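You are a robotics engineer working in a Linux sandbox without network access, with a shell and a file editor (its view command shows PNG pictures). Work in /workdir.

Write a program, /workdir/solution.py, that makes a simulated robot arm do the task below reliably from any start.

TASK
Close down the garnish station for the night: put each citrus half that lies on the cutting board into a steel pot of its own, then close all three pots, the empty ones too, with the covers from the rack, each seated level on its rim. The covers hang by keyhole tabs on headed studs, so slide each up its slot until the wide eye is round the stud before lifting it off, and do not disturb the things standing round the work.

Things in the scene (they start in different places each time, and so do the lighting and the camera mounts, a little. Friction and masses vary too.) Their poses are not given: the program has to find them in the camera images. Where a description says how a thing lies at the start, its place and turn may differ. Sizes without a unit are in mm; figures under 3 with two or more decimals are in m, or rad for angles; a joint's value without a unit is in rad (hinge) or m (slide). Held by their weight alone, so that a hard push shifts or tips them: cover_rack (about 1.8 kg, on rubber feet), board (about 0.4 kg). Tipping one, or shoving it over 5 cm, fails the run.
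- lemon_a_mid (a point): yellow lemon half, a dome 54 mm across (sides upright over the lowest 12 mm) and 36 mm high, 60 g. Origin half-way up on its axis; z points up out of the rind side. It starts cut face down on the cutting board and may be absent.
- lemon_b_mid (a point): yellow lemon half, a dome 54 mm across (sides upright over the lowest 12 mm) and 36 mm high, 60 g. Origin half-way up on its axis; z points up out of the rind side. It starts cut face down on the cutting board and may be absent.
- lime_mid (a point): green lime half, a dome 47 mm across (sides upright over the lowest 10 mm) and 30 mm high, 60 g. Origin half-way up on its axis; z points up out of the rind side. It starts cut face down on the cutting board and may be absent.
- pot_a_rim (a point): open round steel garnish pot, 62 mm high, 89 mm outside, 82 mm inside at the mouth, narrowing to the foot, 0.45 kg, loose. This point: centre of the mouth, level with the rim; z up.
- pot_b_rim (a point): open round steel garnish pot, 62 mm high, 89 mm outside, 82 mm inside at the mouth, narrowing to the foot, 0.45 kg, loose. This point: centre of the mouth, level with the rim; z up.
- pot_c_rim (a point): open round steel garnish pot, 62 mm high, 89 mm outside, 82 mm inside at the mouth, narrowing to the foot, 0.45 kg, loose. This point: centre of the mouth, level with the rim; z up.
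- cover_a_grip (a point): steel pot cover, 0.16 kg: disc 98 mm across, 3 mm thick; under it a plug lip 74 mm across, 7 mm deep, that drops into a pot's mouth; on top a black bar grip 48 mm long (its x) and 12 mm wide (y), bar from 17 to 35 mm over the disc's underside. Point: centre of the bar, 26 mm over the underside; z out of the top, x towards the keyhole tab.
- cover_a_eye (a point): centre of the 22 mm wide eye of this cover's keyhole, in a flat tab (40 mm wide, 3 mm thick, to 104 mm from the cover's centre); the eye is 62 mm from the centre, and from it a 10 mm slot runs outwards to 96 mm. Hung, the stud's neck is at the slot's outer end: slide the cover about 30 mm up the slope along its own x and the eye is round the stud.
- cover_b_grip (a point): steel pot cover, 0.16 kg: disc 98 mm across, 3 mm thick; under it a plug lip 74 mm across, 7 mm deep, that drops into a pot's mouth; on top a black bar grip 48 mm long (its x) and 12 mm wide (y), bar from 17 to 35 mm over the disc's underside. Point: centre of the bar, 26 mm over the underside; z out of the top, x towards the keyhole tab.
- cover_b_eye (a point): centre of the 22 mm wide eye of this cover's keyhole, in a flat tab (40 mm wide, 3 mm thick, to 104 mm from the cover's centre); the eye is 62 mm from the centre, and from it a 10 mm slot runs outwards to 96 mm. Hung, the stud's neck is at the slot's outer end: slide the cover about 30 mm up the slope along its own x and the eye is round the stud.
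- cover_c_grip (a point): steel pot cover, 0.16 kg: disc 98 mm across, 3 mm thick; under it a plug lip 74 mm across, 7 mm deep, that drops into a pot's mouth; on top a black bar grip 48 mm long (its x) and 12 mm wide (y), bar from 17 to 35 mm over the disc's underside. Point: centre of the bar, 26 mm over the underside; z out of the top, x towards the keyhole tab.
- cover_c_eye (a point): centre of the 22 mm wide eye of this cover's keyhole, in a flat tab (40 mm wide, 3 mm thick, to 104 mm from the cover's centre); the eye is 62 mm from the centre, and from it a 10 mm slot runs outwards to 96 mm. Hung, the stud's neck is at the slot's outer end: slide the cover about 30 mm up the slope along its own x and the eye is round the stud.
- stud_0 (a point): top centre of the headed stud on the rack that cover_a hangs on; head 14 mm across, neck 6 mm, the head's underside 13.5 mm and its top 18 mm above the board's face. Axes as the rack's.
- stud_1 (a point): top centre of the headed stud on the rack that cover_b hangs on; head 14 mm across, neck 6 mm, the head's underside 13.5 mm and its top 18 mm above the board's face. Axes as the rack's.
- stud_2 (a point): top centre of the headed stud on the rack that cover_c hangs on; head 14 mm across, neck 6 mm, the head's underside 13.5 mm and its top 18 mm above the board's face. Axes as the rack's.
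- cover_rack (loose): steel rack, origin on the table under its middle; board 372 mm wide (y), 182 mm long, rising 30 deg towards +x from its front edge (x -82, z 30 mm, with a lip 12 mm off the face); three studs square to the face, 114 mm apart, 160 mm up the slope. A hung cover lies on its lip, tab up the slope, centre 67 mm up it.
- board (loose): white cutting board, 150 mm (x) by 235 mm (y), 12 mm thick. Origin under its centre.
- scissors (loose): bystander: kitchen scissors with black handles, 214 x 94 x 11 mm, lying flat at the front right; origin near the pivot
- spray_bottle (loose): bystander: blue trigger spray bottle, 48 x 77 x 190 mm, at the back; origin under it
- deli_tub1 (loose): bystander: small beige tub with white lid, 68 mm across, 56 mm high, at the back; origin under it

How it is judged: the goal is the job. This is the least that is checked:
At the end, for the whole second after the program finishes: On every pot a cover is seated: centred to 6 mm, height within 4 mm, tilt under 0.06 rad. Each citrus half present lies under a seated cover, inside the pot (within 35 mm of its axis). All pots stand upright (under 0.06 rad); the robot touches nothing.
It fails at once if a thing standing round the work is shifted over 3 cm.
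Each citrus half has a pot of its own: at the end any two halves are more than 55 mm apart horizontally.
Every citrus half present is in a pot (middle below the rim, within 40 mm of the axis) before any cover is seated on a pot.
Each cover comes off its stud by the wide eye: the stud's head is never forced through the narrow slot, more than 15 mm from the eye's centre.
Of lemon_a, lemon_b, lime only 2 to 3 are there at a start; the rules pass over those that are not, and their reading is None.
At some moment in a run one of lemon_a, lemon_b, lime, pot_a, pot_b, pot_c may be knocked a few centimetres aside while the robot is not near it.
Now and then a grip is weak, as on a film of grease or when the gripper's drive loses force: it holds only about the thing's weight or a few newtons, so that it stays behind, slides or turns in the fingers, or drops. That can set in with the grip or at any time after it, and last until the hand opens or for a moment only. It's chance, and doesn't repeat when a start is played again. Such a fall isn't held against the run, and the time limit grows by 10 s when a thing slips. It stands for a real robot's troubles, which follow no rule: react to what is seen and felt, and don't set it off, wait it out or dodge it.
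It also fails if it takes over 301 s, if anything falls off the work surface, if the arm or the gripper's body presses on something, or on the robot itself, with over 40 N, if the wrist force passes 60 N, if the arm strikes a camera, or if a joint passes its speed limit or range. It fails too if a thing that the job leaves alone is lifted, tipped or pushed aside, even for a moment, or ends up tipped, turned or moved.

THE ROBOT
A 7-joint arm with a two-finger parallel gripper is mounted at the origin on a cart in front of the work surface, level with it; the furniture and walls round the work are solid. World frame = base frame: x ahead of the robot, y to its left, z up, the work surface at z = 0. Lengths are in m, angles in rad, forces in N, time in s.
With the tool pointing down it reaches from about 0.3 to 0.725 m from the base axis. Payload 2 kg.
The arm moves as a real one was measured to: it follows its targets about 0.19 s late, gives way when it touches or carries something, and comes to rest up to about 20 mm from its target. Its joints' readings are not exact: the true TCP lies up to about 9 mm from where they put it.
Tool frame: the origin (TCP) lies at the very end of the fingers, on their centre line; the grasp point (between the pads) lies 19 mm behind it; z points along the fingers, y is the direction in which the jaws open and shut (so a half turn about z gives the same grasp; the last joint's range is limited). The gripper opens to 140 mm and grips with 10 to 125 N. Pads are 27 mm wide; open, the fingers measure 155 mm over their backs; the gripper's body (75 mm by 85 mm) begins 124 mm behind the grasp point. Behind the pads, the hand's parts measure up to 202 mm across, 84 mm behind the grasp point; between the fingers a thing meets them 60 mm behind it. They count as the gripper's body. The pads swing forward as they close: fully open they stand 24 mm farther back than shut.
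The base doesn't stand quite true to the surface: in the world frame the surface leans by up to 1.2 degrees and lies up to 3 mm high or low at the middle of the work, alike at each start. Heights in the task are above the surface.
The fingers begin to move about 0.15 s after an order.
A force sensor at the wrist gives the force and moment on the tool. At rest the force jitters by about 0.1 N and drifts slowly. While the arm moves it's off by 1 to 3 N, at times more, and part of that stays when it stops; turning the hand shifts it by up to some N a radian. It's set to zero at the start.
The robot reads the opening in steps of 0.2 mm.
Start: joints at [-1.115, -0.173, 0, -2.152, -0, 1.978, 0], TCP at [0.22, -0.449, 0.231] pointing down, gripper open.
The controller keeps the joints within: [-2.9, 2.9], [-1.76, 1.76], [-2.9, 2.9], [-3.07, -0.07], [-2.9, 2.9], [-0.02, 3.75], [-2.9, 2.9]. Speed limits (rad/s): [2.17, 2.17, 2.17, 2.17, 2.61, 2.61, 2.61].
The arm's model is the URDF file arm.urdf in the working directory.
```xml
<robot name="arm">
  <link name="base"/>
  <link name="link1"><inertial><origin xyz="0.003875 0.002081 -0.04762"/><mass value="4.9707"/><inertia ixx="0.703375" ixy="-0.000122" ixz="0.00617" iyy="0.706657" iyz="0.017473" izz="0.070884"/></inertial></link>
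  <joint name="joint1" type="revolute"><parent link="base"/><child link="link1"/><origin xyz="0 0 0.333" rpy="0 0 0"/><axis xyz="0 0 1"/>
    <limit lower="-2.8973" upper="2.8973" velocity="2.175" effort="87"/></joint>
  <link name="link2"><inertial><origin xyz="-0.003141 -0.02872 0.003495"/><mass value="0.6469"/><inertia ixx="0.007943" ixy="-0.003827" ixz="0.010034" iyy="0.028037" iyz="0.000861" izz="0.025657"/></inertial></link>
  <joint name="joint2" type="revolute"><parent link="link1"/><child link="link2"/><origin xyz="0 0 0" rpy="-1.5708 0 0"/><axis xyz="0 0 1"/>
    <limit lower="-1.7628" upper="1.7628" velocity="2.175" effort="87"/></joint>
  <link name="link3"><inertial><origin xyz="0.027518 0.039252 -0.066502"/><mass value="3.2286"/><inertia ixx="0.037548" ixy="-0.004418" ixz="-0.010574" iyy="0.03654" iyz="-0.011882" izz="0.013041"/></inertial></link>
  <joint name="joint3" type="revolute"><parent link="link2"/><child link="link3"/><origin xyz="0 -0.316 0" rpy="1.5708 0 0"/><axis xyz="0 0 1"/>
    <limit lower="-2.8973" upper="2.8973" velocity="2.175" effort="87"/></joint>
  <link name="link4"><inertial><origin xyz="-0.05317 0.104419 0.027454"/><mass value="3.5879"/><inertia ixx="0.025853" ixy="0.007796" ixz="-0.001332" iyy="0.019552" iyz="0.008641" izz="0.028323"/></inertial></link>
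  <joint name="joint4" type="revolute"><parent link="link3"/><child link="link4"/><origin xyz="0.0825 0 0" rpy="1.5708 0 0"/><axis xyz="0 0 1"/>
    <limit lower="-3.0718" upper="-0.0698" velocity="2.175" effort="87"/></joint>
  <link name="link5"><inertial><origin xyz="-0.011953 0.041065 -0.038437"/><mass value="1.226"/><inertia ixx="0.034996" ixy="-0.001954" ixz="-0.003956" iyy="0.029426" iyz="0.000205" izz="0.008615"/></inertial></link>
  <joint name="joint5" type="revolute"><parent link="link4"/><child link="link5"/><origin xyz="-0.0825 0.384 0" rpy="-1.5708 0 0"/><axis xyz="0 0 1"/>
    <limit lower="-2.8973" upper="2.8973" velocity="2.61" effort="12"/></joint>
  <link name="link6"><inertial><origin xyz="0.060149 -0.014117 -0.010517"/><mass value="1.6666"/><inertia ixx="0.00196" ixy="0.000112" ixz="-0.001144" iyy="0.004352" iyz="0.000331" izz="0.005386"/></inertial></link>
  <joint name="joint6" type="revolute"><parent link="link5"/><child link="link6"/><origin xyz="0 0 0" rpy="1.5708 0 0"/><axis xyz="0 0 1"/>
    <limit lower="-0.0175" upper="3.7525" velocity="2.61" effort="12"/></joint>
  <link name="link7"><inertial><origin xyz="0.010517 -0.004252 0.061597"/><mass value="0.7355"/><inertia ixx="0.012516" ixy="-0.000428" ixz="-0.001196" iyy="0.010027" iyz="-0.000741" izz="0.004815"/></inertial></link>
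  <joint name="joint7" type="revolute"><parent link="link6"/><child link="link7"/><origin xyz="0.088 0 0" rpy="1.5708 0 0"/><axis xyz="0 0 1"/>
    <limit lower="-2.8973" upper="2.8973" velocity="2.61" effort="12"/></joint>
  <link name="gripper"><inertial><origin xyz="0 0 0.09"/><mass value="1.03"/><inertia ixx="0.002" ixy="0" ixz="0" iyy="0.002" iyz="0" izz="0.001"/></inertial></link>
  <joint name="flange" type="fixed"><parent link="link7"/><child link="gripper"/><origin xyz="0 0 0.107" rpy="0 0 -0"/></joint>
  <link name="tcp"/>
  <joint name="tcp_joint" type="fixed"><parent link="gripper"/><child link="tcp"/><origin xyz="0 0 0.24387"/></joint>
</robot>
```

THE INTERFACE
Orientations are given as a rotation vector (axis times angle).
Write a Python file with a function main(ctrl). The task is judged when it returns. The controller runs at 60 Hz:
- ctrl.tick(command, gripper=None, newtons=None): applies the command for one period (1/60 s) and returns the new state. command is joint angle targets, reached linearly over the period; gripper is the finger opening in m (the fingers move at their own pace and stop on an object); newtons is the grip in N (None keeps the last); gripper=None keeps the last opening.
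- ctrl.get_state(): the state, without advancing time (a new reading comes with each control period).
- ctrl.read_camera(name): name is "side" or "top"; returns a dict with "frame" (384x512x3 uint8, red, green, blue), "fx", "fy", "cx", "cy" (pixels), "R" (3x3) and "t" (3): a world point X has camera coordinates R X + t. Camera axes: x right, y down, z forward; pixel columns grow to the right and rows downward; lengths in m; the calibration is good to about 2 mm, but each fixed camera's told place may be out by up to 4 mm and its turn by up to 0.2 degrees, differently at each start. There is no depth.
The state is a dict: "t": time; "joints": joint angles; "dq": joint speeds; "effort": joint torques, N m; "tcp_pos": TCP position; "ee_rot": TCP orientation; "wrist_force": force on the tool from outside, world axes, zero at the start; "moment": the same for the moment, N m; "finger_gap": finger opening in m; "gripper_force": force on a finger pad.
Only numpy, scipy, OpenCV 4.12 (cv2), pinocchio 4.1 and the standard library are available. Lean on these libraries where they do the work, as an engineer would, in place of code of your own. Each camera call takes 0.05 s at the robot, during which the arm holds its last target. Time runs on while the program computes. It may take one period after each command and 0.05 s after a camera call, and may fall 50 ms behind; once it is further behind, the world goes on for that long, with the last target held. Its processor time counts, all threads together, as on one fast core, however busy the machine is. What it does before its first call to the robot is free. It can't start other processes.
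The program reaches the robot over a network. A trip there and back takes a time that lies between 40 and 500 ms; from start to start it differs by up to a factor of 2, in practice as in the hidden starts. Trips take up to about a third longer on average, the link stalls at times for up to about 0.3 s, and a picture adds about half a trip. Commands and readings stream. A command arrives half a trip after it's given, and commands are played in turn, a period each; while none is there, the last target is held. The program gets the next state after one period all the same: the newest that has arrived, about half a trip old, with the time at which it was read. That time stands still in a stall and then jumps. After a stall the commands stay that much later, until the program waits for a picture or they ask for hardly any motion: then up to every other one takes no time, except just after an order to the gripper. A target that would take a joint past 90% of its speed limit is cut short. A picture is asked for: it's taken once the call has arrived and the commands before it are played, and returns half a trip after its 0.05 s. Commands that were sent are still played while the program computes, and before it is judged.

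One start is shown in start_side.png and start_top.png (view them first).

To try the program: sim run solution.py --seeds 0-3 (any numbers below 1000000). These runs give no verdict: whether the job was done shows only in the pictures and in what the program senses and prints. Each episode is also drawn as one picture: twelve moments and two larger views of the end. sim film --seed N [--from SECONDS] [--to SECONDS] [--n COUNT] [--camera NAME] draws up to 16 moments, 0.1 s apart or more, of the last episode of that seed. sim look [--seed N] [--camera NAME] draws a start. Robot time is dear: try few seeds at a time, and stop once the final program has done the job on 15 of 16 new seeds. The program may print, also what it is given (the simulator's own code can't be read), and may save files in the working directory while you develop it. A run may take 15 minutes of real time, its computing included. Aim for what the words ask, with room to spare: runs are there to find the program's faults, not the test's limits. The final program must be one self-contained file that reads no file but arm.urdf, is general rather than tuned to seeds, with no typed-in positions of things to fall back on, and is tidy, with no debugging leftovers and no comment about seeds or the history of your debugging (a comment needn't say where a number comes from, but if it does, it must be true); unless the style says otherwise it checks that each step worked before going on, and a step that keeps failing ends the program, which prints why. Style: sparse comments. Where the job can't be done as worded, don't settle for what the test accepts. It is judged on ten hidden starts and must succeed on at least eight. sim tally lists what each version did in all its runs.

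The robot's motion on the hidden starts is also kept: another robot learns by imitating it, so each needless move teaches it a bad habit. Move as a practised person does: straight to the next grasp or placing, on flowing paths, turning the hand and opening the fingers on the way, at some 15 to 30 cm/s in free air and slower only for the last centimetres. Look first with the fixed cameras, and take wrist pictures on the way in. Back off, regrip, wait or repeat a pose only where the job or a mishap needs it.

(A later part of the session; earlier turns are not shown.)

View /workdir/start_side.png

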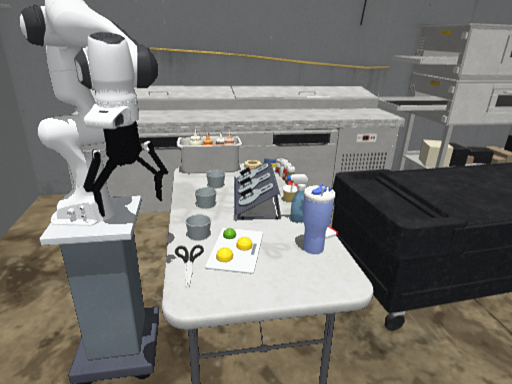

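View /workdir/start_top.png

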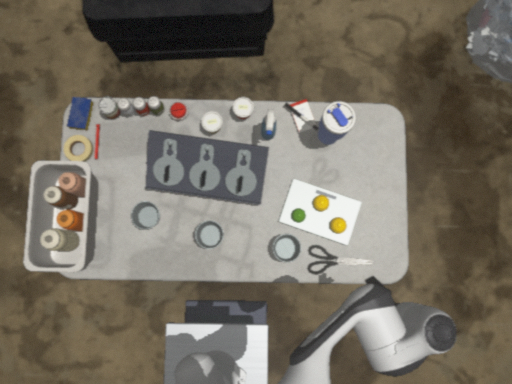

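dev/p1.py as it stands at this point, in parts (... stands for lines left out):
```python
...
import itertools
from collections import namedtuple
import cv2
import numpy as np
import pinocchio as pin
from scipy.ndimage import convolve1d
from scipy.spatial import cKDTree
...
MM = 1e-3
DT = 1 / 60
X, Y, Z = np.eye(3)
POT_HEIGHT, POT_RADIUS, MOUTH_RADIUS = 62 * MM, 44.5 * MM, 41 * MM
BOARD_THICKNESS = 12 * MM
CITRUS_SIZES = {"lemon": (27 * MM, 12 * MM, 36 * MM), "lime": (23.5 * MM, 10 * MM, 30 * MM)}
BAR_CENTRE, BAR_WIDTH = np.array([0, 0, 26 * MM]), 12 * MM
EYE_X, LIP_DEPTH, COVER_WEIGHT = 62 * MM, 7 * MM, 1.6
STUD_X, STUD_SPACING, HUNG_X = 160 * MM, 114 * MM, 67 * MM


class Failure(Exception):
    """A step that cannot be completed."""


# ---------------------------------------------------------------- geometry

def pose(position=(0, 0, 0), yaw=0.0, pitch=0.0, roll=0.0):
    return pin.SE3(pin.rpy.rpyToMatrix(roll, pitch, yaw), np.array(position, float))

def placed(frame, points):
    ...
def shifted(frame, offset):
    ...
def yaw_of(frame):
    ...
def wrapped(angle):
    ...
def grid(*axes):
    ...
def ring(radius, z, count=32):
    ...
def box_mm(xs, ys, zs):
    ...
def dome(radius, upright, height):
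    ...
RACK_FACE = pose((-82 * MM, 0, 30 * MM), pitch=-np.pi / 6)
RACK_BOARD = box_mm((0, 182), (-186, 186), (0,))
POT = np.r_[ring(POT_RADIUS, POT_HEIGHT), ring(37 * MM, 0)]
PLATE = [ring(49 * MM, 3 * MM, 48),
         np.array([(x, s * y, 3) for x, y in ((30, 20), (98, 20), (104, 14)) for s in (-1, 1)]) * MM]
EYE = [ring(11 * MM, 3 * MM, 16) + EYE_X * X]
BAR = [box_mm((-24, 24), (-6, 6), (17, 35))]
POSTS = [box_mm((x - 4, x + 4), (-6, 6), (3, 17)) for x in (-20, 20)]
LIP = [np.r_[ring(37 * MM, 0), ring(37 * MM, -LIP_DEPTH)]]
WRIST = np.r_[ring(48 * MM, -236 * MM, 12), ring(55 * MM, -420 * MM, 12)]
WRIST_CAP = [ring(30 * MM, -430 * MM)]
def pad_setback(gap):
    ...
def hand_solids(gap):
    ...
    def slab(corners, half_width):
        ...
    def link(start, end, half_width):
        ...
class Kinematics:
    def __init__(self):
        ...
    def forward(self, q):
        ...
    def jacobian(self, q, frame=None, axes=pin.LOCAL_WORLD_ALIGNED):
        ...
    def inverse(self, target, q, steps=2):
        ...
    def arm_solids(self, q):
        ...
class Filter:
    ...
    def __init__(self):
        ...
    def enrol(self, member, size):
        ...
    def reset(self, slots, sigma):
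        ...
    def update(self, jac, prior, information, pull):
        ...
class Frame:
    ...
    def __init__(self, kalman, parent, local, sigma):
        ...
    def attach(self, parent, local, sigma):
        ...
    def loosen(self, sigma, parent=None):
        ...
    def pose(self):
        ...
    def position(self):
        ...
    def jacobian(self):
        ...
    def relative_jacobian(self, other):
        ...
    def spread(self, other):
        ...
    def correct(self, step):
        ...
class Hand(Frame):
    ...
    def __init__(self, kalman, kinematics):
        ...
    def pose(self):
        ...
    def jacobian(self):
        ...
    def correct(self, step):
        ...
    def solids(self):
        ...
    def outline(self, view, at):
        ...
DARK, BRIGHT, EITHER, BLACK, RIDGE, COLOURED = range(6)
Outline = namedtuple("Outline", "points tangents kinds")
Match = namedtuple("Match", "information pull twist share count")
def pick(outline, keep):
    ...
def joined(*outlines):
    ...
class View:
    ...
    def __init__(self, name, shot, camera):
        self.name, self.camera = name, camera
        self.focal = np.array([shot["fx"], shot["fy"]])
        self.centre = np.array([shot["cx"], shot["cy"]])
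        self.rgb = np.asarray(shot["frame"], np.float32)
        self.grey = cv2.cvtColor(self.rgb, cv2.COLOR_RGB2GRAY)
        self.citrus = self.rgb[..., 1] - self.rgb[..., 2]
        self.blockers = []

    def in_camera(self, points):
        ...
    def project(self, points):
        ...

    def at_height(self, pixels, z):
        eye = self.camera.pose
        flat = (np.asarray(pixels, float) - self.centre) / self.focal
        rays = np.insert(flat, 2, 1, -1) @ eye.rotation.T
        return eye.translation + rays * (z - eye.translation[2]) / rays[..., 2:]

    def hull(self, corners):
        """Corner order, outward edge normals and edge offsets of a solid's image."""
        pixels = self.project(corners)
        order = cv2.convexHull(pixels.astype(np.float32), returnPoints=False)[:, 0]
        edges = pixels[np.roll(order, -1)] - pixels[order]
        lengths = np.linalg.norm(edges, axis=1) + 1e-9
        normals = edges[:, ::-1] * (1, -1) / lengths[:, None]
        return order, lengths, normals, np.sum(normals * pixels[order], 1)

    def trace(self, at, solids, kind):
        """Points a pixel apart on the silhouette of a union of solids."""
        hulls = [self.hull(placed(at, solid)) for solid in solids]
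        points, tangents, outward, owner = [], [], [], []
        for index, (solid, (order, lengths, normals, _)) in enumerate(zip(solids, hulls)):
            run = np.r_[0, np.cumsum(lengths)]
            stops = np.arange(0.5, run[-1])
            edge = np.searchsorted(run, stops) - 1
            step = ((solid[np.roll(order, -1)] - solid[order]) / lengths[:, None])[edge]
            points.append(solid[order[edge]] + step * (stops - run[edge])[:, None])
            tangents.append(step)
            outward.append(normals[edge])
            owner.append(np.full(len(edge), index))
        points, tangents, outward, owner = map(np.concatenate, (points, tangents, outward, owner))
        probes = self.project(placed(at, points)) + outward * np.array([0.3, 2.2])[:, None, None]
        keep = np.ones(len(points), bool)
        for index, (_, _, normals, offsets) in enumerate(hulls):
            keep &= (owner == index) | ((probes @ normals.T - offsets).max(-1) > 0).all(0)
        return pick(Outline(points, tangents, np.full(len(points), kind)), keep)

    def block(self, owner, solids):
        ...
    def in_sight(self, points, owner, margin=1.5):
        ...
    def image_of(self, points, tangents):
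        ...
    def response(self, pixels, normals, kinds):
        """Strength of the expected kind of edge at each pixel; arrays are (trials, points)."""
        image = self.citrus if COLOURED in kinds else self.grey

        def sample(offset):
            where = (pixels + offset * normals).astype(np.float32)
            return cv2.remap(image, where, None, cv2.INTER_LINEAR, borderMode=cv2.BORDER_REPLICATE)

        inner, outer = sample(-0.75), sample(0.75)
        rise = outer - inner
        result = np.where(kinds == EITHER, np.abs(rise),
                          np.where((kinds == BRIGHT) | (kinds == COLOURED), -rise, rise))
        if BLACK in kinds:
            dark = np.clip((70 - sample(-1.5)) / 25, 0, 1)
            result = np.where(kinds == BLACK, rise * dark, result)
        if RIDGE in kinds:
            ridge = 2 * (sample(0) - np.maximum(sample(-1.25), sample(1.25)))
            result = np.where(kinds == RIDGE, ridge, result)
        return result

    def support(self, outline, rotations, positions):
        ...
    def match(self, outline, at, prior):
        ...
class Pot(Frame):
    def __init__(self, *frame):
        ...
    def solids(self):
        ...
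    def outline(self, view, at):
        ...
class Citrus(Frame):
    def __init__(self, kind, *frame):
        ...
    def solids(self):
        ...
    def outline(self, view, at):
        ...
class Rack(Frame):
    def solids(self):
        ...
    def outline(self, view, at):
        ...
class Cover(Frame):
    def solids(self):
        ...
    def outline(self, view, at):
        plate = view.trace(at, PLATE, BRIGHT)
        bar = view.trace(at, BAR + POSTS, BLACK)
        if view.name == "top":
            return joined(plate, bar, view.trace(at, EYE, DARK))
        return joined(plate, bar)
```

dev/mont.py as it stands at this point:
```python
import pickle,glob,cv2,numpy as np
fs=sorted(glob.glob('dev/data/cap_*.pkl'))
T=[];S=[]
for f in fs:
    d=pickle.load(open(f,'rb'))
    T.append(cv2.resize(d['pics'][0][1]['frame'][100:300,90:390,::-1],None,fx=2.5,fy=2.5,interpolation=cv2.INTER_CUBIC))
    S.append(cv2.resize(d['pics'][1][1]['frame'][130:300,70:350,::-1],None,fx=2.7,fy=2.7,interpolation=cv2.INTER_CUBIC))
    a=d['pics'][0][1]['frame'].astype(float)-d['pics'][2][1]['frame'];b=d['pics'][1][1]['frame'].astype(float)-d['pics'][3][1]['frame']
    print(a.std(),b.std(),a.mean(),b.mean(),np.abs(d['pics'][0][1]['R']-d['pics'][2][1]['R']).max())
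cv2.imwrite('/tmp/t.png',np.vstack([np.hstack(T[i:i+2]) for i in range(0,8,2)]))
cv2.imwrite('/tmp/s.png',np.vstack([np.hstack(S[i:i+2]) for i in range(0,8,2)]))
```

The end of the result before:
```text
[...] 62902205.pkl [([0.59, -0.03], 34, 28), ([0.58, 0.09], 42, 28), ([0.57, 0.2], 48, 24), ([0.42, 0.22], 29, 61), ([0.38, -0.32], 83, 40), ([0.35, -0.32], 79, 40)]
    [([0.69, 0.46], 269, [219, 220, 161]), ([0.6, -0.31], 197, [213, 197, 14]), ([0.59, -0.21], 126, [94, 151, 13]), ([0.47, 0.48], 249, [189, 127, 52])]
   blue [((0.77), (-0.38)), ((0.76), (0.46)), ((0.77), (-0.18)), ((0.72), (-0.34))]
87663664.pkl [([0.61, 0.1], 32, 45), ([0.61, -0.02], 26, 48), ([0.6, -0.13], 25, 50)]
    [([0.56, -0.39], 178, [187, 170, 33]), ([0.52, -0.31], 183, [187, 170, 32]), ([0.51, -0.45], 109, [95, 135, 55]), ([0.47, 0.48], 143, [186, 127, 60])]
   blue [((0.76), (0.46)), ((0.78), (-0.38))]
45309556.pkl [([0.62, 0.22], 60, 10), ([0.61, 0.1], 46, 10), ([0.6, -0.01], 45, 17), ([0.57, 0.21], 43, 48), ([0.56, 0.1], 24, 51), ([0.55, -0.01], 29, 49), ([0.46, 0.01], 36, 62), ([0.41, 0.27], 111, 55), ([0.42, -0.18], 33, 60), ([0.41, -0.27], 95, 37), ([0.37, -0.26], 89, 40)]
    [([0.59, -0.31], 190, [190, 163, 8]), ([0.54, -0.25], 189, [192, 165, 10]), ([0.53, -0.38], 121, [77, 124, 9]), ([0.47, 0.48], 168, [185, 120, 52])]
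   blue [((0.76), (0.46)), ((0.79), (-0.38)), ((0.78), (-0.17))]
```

```bash
cd /workdir; python3 - <<'E'
s=open('dev/p1.py').read()
s=s.replace('''        self.grey = cv2.cvtColor(self.rgb, cv2.COLOR_RGB2GRAY)
''','''        grey = cv2.cvtColor(self.rgb, cv2.COLOR_RGB2GRAY)
        black, white = np.percentile(grey[::3, ::3], (0.5, 92))
        self.grey = (grey - np.float32(black)) * np.float32(190 / (white - black))
''')
s=s.replace('''    def trace(self, at, solids, kind):
        """Points a pixel apart on the silhouette of a union of solids."""
        hulls = [self.hull(placed(at, solid)) for solid in solids]''','''    def trace(self, at, solids, kind, behind=()):
        """Points a pixel apart on the silhouette of a union of solids."""
        hulls = [self.hull(placed(at, solid)) for solid in (*solids, *behind)]''')
s=s.replace("view.trace(at, PLATE, BRIGHT)","view.trace(at, PLATE, BRIGHT, behind=BAR)").replace("(70 - sample(-1.5)) / 25","(55 - sample(-1.5)) / 25")
s=s.replace('''    def hull(self, corners):''','''    def plan(self, z):
        """The work area as a map on the level z; rows run along x and columns along y."""
        cells = grid(PLAN_X, PLAN_Y, (z,))
        pixels = self.project(cells).reshape(len(PLAN_X), len(PLAN_Y), 2).astype(np.float32)
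        return cv2.remap(self.grey, pixels, None, cv2.INTER_LINEAR, borderMode=cv2.BORDER_REPLICATE)

    def hull(self, corners):''')
s=s.replace('''

class Failure''','''REACH = (0.27, 0.76)
PLAN_STEP = 4 * MM
PLAN_X, PLAN_Y = np.arange(0.22, 0.84, PLAN_STEP), np.arange(-0.56, 0.56, PLAN_STEP)


class Failure''')
open('dev/p1.py','w').write(s)
E
cat > dev/p2.py <<'E'


# ---------------------------------------------------------------- scene

SLIDES = np.array([4, 4, 0, 0, 0, 0]) * MM
HANGS = np.array([1 * MM, 1.5 * MM, 0.3 * MM, 0, 0, 0.015])
VIEW_NOISE = np.diag(np.square([0.35 * MM] * 3 + [0.003] * 3))


def likeness(plan, half_size, layers):
    """Normalised correlation of the map with a drawing made of (solid, grey) layers."""
    half = np.round(np.array(half_size) / PLAN_STEP).astype(int)
    drawing = np.full(2 * half + 1, 170, np.uint8)
    for solid, grey in layers:
        corners = np.round((solid[:, 1::-1] / PLAN_STEP + half[::-1]) * 16).astype(np.int32)
        cv2.fillConvexPoly(drawing, cv2.convexHull(corners), grey, cv2.LINE_AA, 4)
    scores = cv2.matchTemplate(plan, drawing.astype(np.float32), cv2.TM_CCOEFF_NORMED)
    return np.pad(scores, [(h, h) for h in half])


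def within_reach(point):
    return REACH[0] < np.hypot(point[0], point[1]) < REACH[1]


class Scene:
    def __init__(self, kinematics):
        self.kinematics = kinematics
        self.kalman = Filter()
        self.hand = Hand(self.kalman, kinematics)
        self.surface = Frame(self.kalman, None, pose((0.5, 0, 0)), [0, 0, 2 * MM, 0.012, 0.012, 0])
        self.cameras, self.views = {}, {}
        self.rack, self.face = None, None
        self.pots, self.citrus, self.covers = [], [], []
        self.tall_things = np.zeros((0, 3))

    def see(self, shots, joints, gap):
        """Take in new pictures and use the hand in them to refine the calibration."""
        self.hand.readings, self.hand.gap = joints, gap
        self.views = {}
        for name, shot in shots.items():
            if name not in self.cameras:
                told = pin.SE3(np.array(shot["R"], float), np.array(shot["t"], float)).inverse()
                self.cameras[name] = Frame(self.kalman, None, told, [2.3 * MM] * 3 + [0.002] * 3)
            self.views[name] = View(name, shot, self.cameras[name])
        self.note_blockers()
        self.observe(self.hand, least_share=0.4)

    def note_blockers(self):
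        for view in self.views.values():
            view.blockers = []
            if view.name == "top":
                view.block(self.hand, self.kinematics.arm_solids(self.hand.readings))
            for thing in (self.hand, *self.pots, *self.citrus, *self.covers):
                at = thing.pose
                view.block(thing, [placed(at, solid) for solid in thing.solids()])

    def visible_outline(self, view, thing, at):
        outline = thing.outline(view, at)
        return pick(outline, view.in_sight(placed(at, outline.points), thing))

    def observe(self, thing, least_share=0.3, fuse=True):
        """Match a thing in every current view; returns the matches that were good."""
        good = {}
        for name in sorted(self.views, reverse=True):
            view, at = self.views[name], thing.pose
            outline = self.visible_outline(view, thing, at)
            if len(outline.points) < 15:
                continue
            jac = thing.relative_jacobian(view.camera)
            prior = jac @ self.kalman.cov @ jac.T + VIEW_NOISE
            match = view.match(outline, at, prior)
            if match.share >= least_share:
                good[name] = match
                if fuse:
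                    self.kalman.update(jac, prior, match.information, match.pull)
        return good

    def best_of(self, thing, rotations, positions):
        """The trial pose best borne out by the edges, and its support per outline point."""
        total, count = np.zeros(len(positions)), 0
        for view in self.views.values():
            outline = self.visible_outline(view, thing, thing.pose)
            if len(outline.points):
                total += view.support(outline, rotations, positions)
                count += len(outline.points)
        best = total.argmax()
        rotation = np.broadcast_to(rotations, (len(positions), 3, 3))[best]
        return pin.SE3(rotation.copy(), positions[best]), total[best] / max(count, 30)

    def slide_to_fit(self, thing, radius):
        """Search the thing's own xy plane for its outline."""
        steps = np.arange(-radius, radius + MM, 3 * MM)
        at = thing.pose
        found, support = self.best_of(thing, at.rotation, placed(at, grid(steps, steps, (0,))))
        thing.local = thing.parent.pose.inverse() * found
        return support

    def on_surface(self, point, height=0.0, yaw=0.0):
        x, y, _ = self.surface.pose.actInv(np.array(point, float))
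        return pose((x, y, height), yaw)

    def survey(self):
        self.find_rack()
        self.find_citrus()
        self.find_pots()
        self.find_tall_things()

    def find_rack(self):
        plan = self.views["top"].plan(0.09)
        hung = [pose((HUNG_X, k * STUD_SPACING, LIP_DEPTH)) for k in (-1, 0, 1)]
        trials = []
        for yaw in np.arange(-0.6, 0.61, 0.06):
            face = pose(yaw=yaw) * RACK_FACE
            layers = [(placed(face, RACK_BOARD), 60)]
            for solids, grey in ((PLATE, 140), (BAR, 10)):
                layers += [(placed(face * slot, solid), grey) for slot in hung for solid in solids]
            scores = likeness(plan, (0.12, 0.22), layers)
            row, column = np.unravel_index(scores.argmax(), scores.shape)
            trials.append((scores.max(), PLAN_X[row], PLAN_Y[column], yaw))
        _, x, y, yaw = max(trials)
        self.rack = Rack(self.kalman, self.surface, self.on_surface((x, y, 0), yaw=yaw),
                         [5 * MM, 5 * MM, 0, 0, 0, 0.03])
        self.face = Frame(self.kalman, self.rack, RACK_FACE, np.zeros(6))
        self.covers = [Cover(self.kalman, self.face, slot, HANGS) for slot in hung]
        self.slide_to_fit(self.rack, 12 * MM)
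        self.note_blockers()
        if not all(self.observe(thing) for thing in (self.rack, *self.covers)):
            raise Failure("the rack with its three covers was not found")

    def citrus_blobs(self, view):
        """(kind, pixel) of every patch with the colour of lemon or lime."""
        red, green, blue = np.moveaxis(view.rgb, -1, 0)
        mask = (green - blue > 25) & (blue < 0.6 * green) & (red < 1.35 * green)
        count, labels, stats, centres = cv2.connectedComponentsWithStats(mask.astype(np.uint8))
        return [("lemon" if np.mean((red - 0.85 * green)[labels == i]) > 0 else "lime", centres[i])
                for i in range(1, count) if stats[i, cv2.CC_STAT_AREA] > 50]

    def find_citrus(self):
        top = self.views["top"]
        for kind, pixel in self.citrus_blobs(top):
            point = top.at_height(pixel, BOARD_THICKNESS + CITRUS_SIZES[kind][1])
            if within_reach(point):
                half = Citrus(kind, self.kalman, self.surface, self.on_surface(point, BOARD_THICKNESS), SLIDES)
                self.citrus.append(half)
        self.note_blockers()
        self.citrus = [half for half in self.citrus if len(self.observe(half)) == 2]
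        if not 2 <= len(self.citrus) <= 3:
            raise Failure(f"saw {len(self.citrus)} citrus halves on the board, not two or three")

    def find_pots(self):
        scores = likeness(self.views["top"].plan(POT_HEIGHT), (0.052, 0.052),
                          [(ring(MOUTH_RADIUS - 2 * MM, 0), 70), (ring(29 * MM, 0), 170)])
        peaks = np.argwhere(scores == cv2.dilate(scores, np.ones((11, 11), np.uint8)))
        trial = Pot(self.kalman, self.surface, pose(), SLIDES)
        found = []
        for row, column in sorted(peaks, key=lambda cell: -scores[tuple(cell)]):
            point = np.array([PLAN_X[row], PLAN_Y[column], 0])
            beside_rack = np.any(np.abs(self.rack.pose.actInv(point)[:2]) > (0.11, 0.21))
            if within_reach(point) and beside_rack and len(found) < 8:
                trial.local = self.on_surface(point)
                found.append((self.slide_to_fit(trial, 12 * MM), trial.local))
        self.dbg = found
        for _, local in sorted(found, key=lambda entry: -entry[0]):
            apart = all(np.linalg.norm(local.translation - pot.local.translation) > 1.8 * POT_RADIUS
                        for pot in self.pots)
            if apart and len(self.pots) < 3:
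                self.pots.append(Pot(self.kalman, self.surface, local, SLIDES))
        self.note_blockers()
        if len(self.pots) < 3 or not all(self.observe(pot) for pot in self.pots):
            raise Failure("the three pots were not found")

    def find_tall_things(self):
        """The blue bottle and tumbler, as columns of points to keep the hand away from."""
        top = self.views["top"]
        blue = cv2.erode((top.rgb[..., 2] > 1.35 * top.rgb[..., 0] + 8).astype(np.uint8), np.ones((2, 2)))
        feet = top.at_height(np.argwhere(blue)[::6, ::-1], 0.08)
        self.tall_things = np.vstack([feet * (1, 1, 0) + z * Z for z in np.arange(0.03, 0.26, 0.04)])
E
cat > dev/t2.py <<'E'
import sys,pickle,glob,time
exec(open('dev/p1.py').read()+open('dev/p2.py').read())
np.set_printoptions(precision=2,suppress=True,linewidth=190)
def draw(sc,name,box,s):
    v=sc.views[name];x0,y0,x1,y1=box
    im=cv2.resize(v.rgb[y0:y1,x0:x1,::-1].astype(np.uint8),None,fx=s,fy=s,interpolation=cv2.INTER_CUBIC)
    for t in (sc.hand,sc.rack,*sc.pots,*sc.citrus,*sc.covers):
        if t is None: continue
        o=sc.visible_outline(v,t,t.pose)
        for u in (v.project(placed(t.pose,o.points))-(x0,y0)+.5)*s-.5: cv2.circle(im,tuple(np.round(u).astype(int)),0,(0,0,255),-1)
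    return im
if __name__=='__main__':
  T=[];S=[]
  for f in sorted(glob.glob('dev/data/cap_*.pkl')):
    d=pickle.load(open(f,'rb'));t0=time.process_time();sc=Scene(Kinematics())
    try:
        sc.see(dict(d['pics'][:2]),d['s']['joints'],d['s']['finger_gap']);t1=time.process_time();sc.survey()
    except Failure as e: print('FAIL',e)
    print('t',round(t1-t0,3),round(time.process_time()-t1,3),'surf',sc.surface.position[2].round(4),pin.log3(sc.surface.pose.rotation)*1e3,'off',sc.hand.offsets*1e3,np.array([a for a,b in sc.dbg]))
    for t in (sc.hand,sc.rack,*sc.covers,*sc.pots,*sc.citrus):
        r=[]
        for n,v in sc.views.items():
            o=sc.visible_outline(v,t,t.pose)
            if len(o.points)<10: r.append('-');continue
            m=v.match(o,t.pose,np.diag([.002**2]*3+[1e-8]*3));P=t.pose.translation
            r.append(f"{n} n={len(o.points)} sh={m.share:.2f} px={v.project(P+t.pose.rotation@m.twist[:3])-v.project(P)}")
        if len(sys.argv)>1: print('   ',type(t).__name__,t.position*1e3,r,(t.local.translation*1e3,yaw_of(t.local).round(3)) if isinstance(t,Cover) else '')
    T.append(draw(sc,'top',(100,120,400,270),3));S.append(draw(sc,'side',(80,130,320,280),4))
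  cv2.imwrite('/tmp/t.png',np.vstack([np.hstack(T[i:i+2]) for i in range(0,8,2)]))
  cv2.imwrite('/tmp/s.png',np.vstack([np.hstack(S[i:i+2]) for i in range(0,8,2)]))
E
python3 dev/t2.py v | sed 's/np.float64//g;s/array//g'
```

View /tmp/t.png

```text
t 0.022 0.175 surf -0.0002 [19.76 -1.52  0.06] off [ 2.75 -3.37  1.58 -8.31 10.8  -7.04  4.76] [0.53 0.39 0.21 0.32 0.19 0.08 0.17 0.16]
    Hand [ 221.41 -439.78  223.68] ['top n=99 sh=0.49 px=[-0.33 -0.39]', 'side n=480 sh=0.79 px=[-0.2  -0.01]'] 
    Rack [630.81  18.41   0.34] ['top n=219 sh=0.88 px=[ 0.03 -0.7 ]', 'side n=103 sh=0.75 px=[-0.03  0.23]'] 
    Cover [601.67 -95.84  66.72] ['top n=204 sh=0.91 px=[0.03 0.24]', 'side n=130 sh=0.77 px=[ 0.08 -0.3 ]'] (([  64.7 , -112.77,    7.3 ]), (0.001))
    Cover [601.3   18.11  68.9 ] ['top n=200 sh=0.87 px=[-0.01  0.18]', 'side n=102 sh=0.71 px=[ 0.03 -0.16]'] (([64.85,  1.21,  7.12]), (-0.002))
    Cover [600.92 131.79  71.22] ['top n=199 sh=0.79 px=[-0.02  0.18]', 'side n=96 sh=0.71 px=[ 0.06 -0.04]'] (([ 65.06, 114.92,   7.09]), (-0.002))
    Pot [ 413.33 -130.94   -2.94] ['top n=82 sh=0.84 px=[0.07 0.11]', 'side n=106 sh=0.63 px=[ 0.21 -0.11]'] 
    Pot [427.02  50.28   0.66] ['top n=82 sh=0.68 px=[-0.01  0.05]', 'side n=93 sh=0.47 px=[0.09 0.12]'] 
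    Pot [441.79 205.97   3.76] ['top n=82 sh=0.68 px=[-0.05  0.02]', 'side n=82 sh=0.42 px=[0.11 0.17]'] 
    Citrus [ 617.09 -356.35    4.91] ['top n=46 sh=0.39 px=[-0.18  0.33]', 'side n=45 sh=0.56 px=[0.32 0.47]'] 
    Citrus [ 570.71 -288.76    6.18] ['top n=53 sh=0.45 px=[-0.01  0.51]', 'side n=50 sh=0.52 px=[0.14 0.04]'] 
    Citrus [ 558.46 -415.07    3.66] ['top n=53 sh=0.36 px=[-0.44  0.12]', 'side n=56 sh=0.52 px=[-0.4  -0.12]'] 
t 0.026 0.176 surf -0.002 [ 9.98  2.36 -0.01] off [  3.04  -7.17   3.16 -10.28   6.93  -6.34   9.06] [ 0.46  0.42  0.31  0.16  0.12 -0.02  0.1   0.1 ]
    Hand [ 221.1  -439.71  224.68] ['top n=102 sh=0.52 px=[-0.68 -0.44]', 'side n=488 sh=0.81 px=[-0.15  0.02]'] 
    Rack [648.36 107.67  -1.32] ['top n=224 sh=0.94 px=[-0.17 -0.64]', 'side n=101 sh=0.57 px=[0.08 0.36]'] 
    Cover [631.57  -9.42  66.09] ['top n=210 sh=0.89 px=[0.06 0.21]', 'side n=124 sh=0.79 px=[ 0.06 -0.18]'] (([  64.67, -113.87,    7.16]), (-0.006))
    Cover [619.31 103.94  67.39] ['top n=202 sh=0.87 px=[0.06 0.2 ]', 'side n=100 sh=0.78 px=[ 0.04 -0.22]'] (([64.91,  0.17,  7.18]), (-0.004))
    Cover [607.05 217.24  68.59] ['top n=201 sh=0.84 px=[0.03 0.17]', 'side n=93 sh=0.71 px=[ 0.07 -0.09]'] (([ 65.1 , 114.13,   7.12]), (-0.001))
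    Pot [447.51  55.89  -1.36] ['top n=83 sh=0.83 px=[-0.03  0.05]', 'side n=92 sh=0.48 px=[0.11 0.18]'] 
    Pot [ 431.01 -140.74   -3.29] ['top n=83 sh=0.83 px=[-0.02  0.05]', 'side n=106 sh=0.49 px=[0.11 0.16]'] 
    Pot [413.06 308.95   1.24] ['top n=84 sh=0.68 px=[-0.01  0.03]', 'side n=78 sh=0.34 px=[0.05 0.04]'] 
    Citrus [ 590.44 -325.5     6.5 ] ['top n=54 sh=0.46 px=[ 0.06 -0.11]', 'side n=41 sh=0.76 px=[-0.16 -0.  ]'] 
    Citrus [ 557.97 -402.16    5.81] ['top n=54 sh=0.41 px=[ 0.08 -0.06]', 'side n=55 sh=0.56 px=[ 0.03 -0.09]'] 
    Citrus [ 522.15 -293.56    6.98] ['top n=47 sh=0.36 px=[ 0.26 -0.24]', 'side n=43 sh=0.60 px=[ 0.29 -0.18]'] 
t 0.018 0.171 surf -0.0015 [21.76  3.93 -0.05] off [ 3.43 -0.9   2.85 -6.09  8.29 -8.3   5.27] [0.61 0.37 0.23 0.15 0.17 0.18 0.09 0.31]
    Hand [ 221.7  -439.9   223.38] ['top n=102 sh=0.47 px=[-0.13 -0.26]', 'side n=483 sh=0.77 px=[-0.09  0.01]'] 
    Rack [610.39  34.51  -1.17] ['top n=222 sh=0.83 px=[ 0.04 -0.69]', 'side n=97 sh=0.79 px=[0.13 0.29]'] 
    Cover [574.14 -78.09  65.23] ['top n=208 sh=0.91 px=[0.06 0.21]', 'side n=126 sh=0.77 px=[-0.08 -0.4 ]'] (([  64.48, -113.09,    7.45]), (0.008))
    Cover [580.92  35.87  67.4 ] ['top n=200 sh=0.87 px=[-0.02  0.17]', 'side n=100 sh=0.69 px=[-0.08 -0.09]'] (([64.37,  1.09,  7.19]), (0.005))
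    Cover [588.03 149.44  69.85] ['top n=200 sh=0.84 px=[-0.05  0.12]', 'side n=90 sh=0.79 px=[-0.07  0.2 ]'] (([ 64.7 , 114.91,   7.01]), (0.003))
    Pot [420.74 -97.42  -3.3 ] ['top n=83 sh=0.92 px=[0.06 0.1 ]', 'side n=104 sh=0.62 px=[ 0.15 -0.17]'] 
    Pot [414.81  96.83   0.95] ['top n=84 sh=0.69 px=[-0.07  0.08]', 'side n=90 sh=0.56 px=[0.14 0.35]'] 
    Pot [583.84 365.03   6.13] ['top n=82 sh=0.48 px=[-0.08 -0.02]', 'side n=69 sh=0.02 px=[0.06 0.14]'] 
    Citrus [ 579.16 -283.91    4.03] ['top n=53 sh=0.45 px=[-0.12  0.17]', 'side n=50 sh=0.46 px=[-0.16 -0.42]'] 
    Citrus [ 538.42 -381.62    2.06] ['top n=54 sh=0.46 px=[-0.05  0.06]', 'side n=54 sh=0.57 px=[ 0.2  -0.02]'] 
t 0.018 0.178 surf -0.0017 [11.41  4.4   0.02] off [ 2.8  -3.79  1.81 -9.78  7.92 -8.06  2.16] [ 0.5   0.53  0.42  0.19 -0.01  0.26  0.26  0.09]
    Hand [ 220.36 -439.23  223.11] ['top n=100 sh=0.46 px=[-0.25 -0.32]', 'side n=473 sh=0.77 px=[-0.17 -0.02]'] 
    Rack [640.26 -70.8   -3.16] ['top n=219 sh=1.00 px=[ 0.09 -0.55]', 'side n=89 sh=0.59 px=[0.55 0.76]'] 
    Cover [ 578.72 -171.64   64.28] ['top n=206 sh=0.91 px=[-0.02  0.25]', 'side n=128 sh=0.67 px=[-0.15 -0.2 ]'] (([  63.91, -113.66,    7.35]), (-0.004))
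    Cover [612.02 -62.26  65.48] ['top n=197 sh=0.86 px=[-0.05  0.2 ]', 'side n=102 sh=0.65 px=[-0.2  -0.14]'] (([64.23,  0.69,  7.27]), (-0.004))
    Cover [645.35  46.69  66.61] ['top n=196 sh=0.88 px=[-0.07  0.14]', 'side n=88 sh=0.63 px=[-0.09  0.11]'] (([ 64.65, 114.63,   7.07]), (-0.002))
    Pot [460.28  59.72  -0.88] ['top n=82 sh=0.75 px=[-0.08 -0.03]', 'side n=87 sh=0.67 px=[0.04 0.34]'] 
    Pot [459.94 -66.22  -2.32] ['top n=82 sh=0.96 px=[-0.05  0.04]', 'side n=99 sh=0.49 px=[0.1 0.2]'] 
    Pot [529.27 263.8    1.15] ['top n=81 sh=0.58 px=[0.09 0.11]', 'side n=79 sh=0.52 px=[ 0.24 -0.66]'] 
    Citrus [ 487.76 -393.24    5.83] ['top n=47 sh=0.38 px=[ 0.3  -0.08]', 'side n=47 sh=0.51 px=[-0.6  -0.27]'] 
    Citrus [ 447.65 -324.08    6.8 ] ['top n=54 sh=0.39 px=[-0.01  0.1 ]', 'side n=52 sh=0.58 px=[-0.1 -0.3]'] 
    Citrus [ 408.51 -459.77    5.42] ['top n=55 sh=0.42 px=[ 0.11 -0.17]', 'side n=59 sh=0.58 px=[-0.2 -0.1]'] 
t 0.017 0.171 surf -0.0025 [13.13  4.7  -0.08] off [ 1.06 -6.54  0.68 -9.86  5.28 -5.44  3.98] [0.6  0.47 0.49 0.19 0.1  0.05 0.25 0.24]
    Hand [ 218.95 -441.25  224.63] ['top n=99 sh=0.45 px=[-0.71 -0.46]', 'side n=482 sh=0.79 px=[-0.2   0.03]'] 
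    Rack [655.38  94.92  -1.97] ['top n=219 sh=1.00 px=[-0.12 -0.71]', 'side n=96 sh=0.61 px=[0.04 0.66]'] 
    Cover [629.42 -20.16  65.31] ['top n=202 sh=0.91 px=[0.05 0.17]', 'side n=123 sh=0.77 px=[ 0.05 -0.32]'] (([  64.83, -113.41,    7.22]), (-0.003))
    Cover [626.48  93.75  66.92] ['top n=195 sh=0.83 px=[0.03 0.16]', 'side n=100 sh=0.80 px=[-0.02 -0.31]'] (([65.09,  0.55,  7.18]), (-0.002))
    Cover [623.47 207.85  68.49] ['top n=198 sh=0.80 px=[0.01 0.17]', 'side n=93 sh=0.70 px=[ 0.04 -0.15]'] (([ 65.27, 114.7 ,   7.15]), (-0.001))
    Pot [ 416.94 -164.13   -4.25] ['top n=82 sh=0.93 px=[-0.03  0.12]', 'side n=108 sh=0.67 px=[0.29 0.11]'] 
    Pot [469.95 162.56  -0.21] ['top n=81 sh=0.76 px=[0.03 0.05]', 'side n=79 sh=0.57 px=[ 0.08 -0.29]'] 
    Pot [479.77  43.84  -1.82] ['top n=81 sh=0.96 px=[-0.01  0.14]', 'side n=92 sh=0.51 px=[0.25 0.08]'] 
    Citrus [ 595.29 -352.7     4.43] ['top n=53 sh=0.43 px=[-0.04 -0.48]', 'side n=52 sh=0.46 px=[-0.32 -0.11]'] 
    Citrus [ 555.6  -255.97    5.89] ['top n=46 sh=0.37 px=[-0.01  0.14]', 'side n=42 sh=0.40 px=[ 0.3  -0.23]'] 
t 0.02 0.178 surf -0.0012 [13.72  3.75  0.03] off [ 1.53 -3.57  0.88 -8.7   5.65 -4.81  2.74] [ 0.59  0.5   0.42  0.2  -0.01  0.22  0.23  0.01]
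    Hand [ 219.52 -441.43  223.76] ['top n=103 sh=0.42 px=[-0.58 -0.36]', 'side n=485 sh=0.79 px=[-0.16  0.07]'] 
    Rack [625.32  87.46  -0.46] ['top n=224 sh=1.00 px=[-0.03 -0.68]', 'side n=101 sh=0.57 px=[-0.05  0.38]'] 
    Cover [602.9  -27.64  66.66] ['top n=210 sh=0.89 px=[0.04 0.24]', 'side n=124 sh=0.82 px=[ 0.05 -0.23]'] (([  64.69, -112.58,    7.24]), (-0.001))
    Cover [596.17  86.04  68.26] ['top n=202 sh=0.85 px=[0.   0.18]', 'side n=102 sh=0.79 px=[-0.01 -0.13]'] (([64.88,  1.31,  7.14]), (-0.001))
    Cover [589.49 199.44  69.94] ['top n=201 sh=0.84 px=[0.   0.15]', 'side n=94 sh=0.78 px=[-0.03 -0.04]'] (([ 65.14, 114.93,   7.1 ]), (0.001))
    Pot [ 438.07 -185.78   -3.51] ['top n=83 sh=0.99 px=[-0.02  0.11]', 'side n=111 sh=0.68 px=[0.2  0.06]'] 
    Pot [444.21  11.69  -0.82] ['top n=83 sh=0.86 px=[-0.02  0.07]', 'side n=95 sh=0.51 px=[0.12 0.12]'] 
    Pot [438.08 197.1    1.75] ['top n=84 sh=0.71 px=[0.01 0.01]', 'side n=84 sh=0.51 px=[-0.   -0.05]'] 
    Citrus [ 606.14 -318.33    6.04] ['top n=54 sh=0.43 px=[ 0.08 -0.2 ]', 'side n=51 sh=0.57 px=[-0.13 -0.06]'] 
    Citrus [ 590.88 -222.1     7.42] ['top n=46 sh=0.37 px=[ 0.2  -0.04]', 'side n=40 sh=0.52 px=[ 0.55 -0.07]'] 
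t 0.016 0.179 surf -0.001 [10.65  2.21  0.01] off [  3.06  -6.36   1.8  -10.37  10.41  -5.94   3.54] [0.4  0.4  0.34 0.19 0.09 0.22 0.2  0.12]
    Hand [ 221.45 -439.55  224.27] ['top n=100 sh=0.50 px=[-0.48 -0.33]', 'side n=468 sh=0.77 px=[-0.2 -0. ]'] 
    Rack [646.62 -16.31  -1.53] ['top n=219 sh=1.00 px=[-0.01 -0.66]', 'side n=103 sh=0.81 px=[0.02 0.43]'] 
    Cover [ 611.66 -129.43   65.75] ['top n=203 sh=0.76 px=[0.   0.23]', 'side n=132 sh=0.73 px=[ 0.11 -0.21]'] (([  64.34, -113.9 ,    7.19]), (-0.001))
    Cover [617.21 -15.29  67.05] ['top n=199 sh=0.80 px=[-0.01  0.18]', 'side n=104 sh=0.71 px=[ 0.06 -0.16]'] (([64.62,  0.38,  7.15]), (-0.001))
    Cover [622.96  98.63  68.45] ['top n=192 sh=0.78 px=[-0.03  0.18]', 'side n=98 sh=0.69 px=[0.18 0.03]'] (([ 65.13, 114.46,   7.09]), (-0.004))
    Pot [468.02 -38.57  -1.37] ['top n=81 sh=0.84 px=[0.01 0.17]', 'side n=97 sh=0.57 px=[ 0.3  -0.05]'] 
    Pot [455.05 131.52   0.47] ['top n=81 sh=0.71 px=[-0.03  0.1 ]', 'side n=86 sh=0.48 px=[0.2  0.15]'] 
    Pot [501.6  311.27   2.28] ['top n=81 sh=0.68 px=[0.01 0.04]', 'side n=77 sh=0.38 px=[ 0.08 -0.02]'] 
    Citrus [ 557.65 -391.      6.67] ['top n=53 sh=0.45 px=[ 0.19 -0.04]', 'side n=54 sh=0.57 px=[-0.42 -0.  ]'] 
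    Citrus [ 519.   -310.18    7.62] ['top n=53 sh=0.43 px=[0.26 0.1 ]', 'side n=50 sh=0.50 px=[-0.09 -0.23]'] 
    Citrus [ 505.12 -444.01    6.23] ['top n=47 sh=0.45 px=[-0.02  0.12]', 'side n=49 sh=0.45 px=[-0.39 -0.48]'] 
t 0.018 0.18 surf -0.0017 [15.92  3.12 -0.04] off [ 2.24 -6.25  1.36 -9.84  7.73 -5.77  3.03] [ 0.62  0.6   0.4   0.11  0.24  0.24 -0.   -0.01]
    Hand [ 220.33 -440.42  224.48] ['top n=101 sh=0.44 px=[-0.45 -0.25]', 'side n=470 sh=0.75 px=[-0.17 -0.03]'] 
    Rack [650.57 101.67  -0.53] ['top n=225 sh=1.00 px=[-0.   -0.63]', 'side n=89 sh=0.41 px=[0.2  0.67]'] 
    Cover [614.05 -10.48  66.24] ['top n=206 sh=0.90 px=[0.03 0.2 ]', 'side n=120 sh=0.74 px=[ 0.   -0.29]'] (([  64.3 , -113.1 ,    7.26]), (-0.003))
    Cover [621.25 103.29  68.05] ['top n=202 sh=0.87 px=[-0.02  0.17]', 'side n=97 sh=0.65 px=[-0.02 -0.11]'] (([64.57,  0.91,  7.13]), (-0.001))
    Cover [628.41 217.01  69.95] ['top n=202 sh=0.83 px=[-0.02  0.18]', 'side n=84 sh=0.77 px=[ 0.13 -0.05]'] (([ 64.86, 114.87,   7.08]), (-0.001))
    Pot [ 404.26 -155.57   -3.86] ['top n=83 sh=1.00 px=[0.01 0.09]', 'side n=106 sh=0.63 px=[0.16 0.07]'] 
    Pot [435.53  -8.39  -1.61] ['top n=83 sh=1.00 px=[-0.05  0.13]', 'side n=94 sh=0.55 px=[0.26 0.24]'] 
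    Pot [410.66 246.29   2.52] ['top n=84 sh=0.51 px=[0.06 0.02]', 'side n=79 sh=0.47 px=[-0.04 -0.29]'] 
    Citrus [ 591.52 -319.34    4.95] ['top n=54 sh=0.44 px=[ 0.23 -0.14]', 'side n=50 sh=0.58 px=[-0.31 -0.25]'] 
    Citrus [ 533.98 -249.84    6.24] ['top n=54 sh=0.39 px=[0.14 0.19]', 'side n=48 sh=0.48 px=[0.54 0.1 ]'] 
    Citrus [ 534.59 -378.59    4.19] ['top n=47 sh=0.34 px=[ 0.11 -0.38]', 'side n=46 sh=0.43 px=[ 0.06 -1.04]']
```

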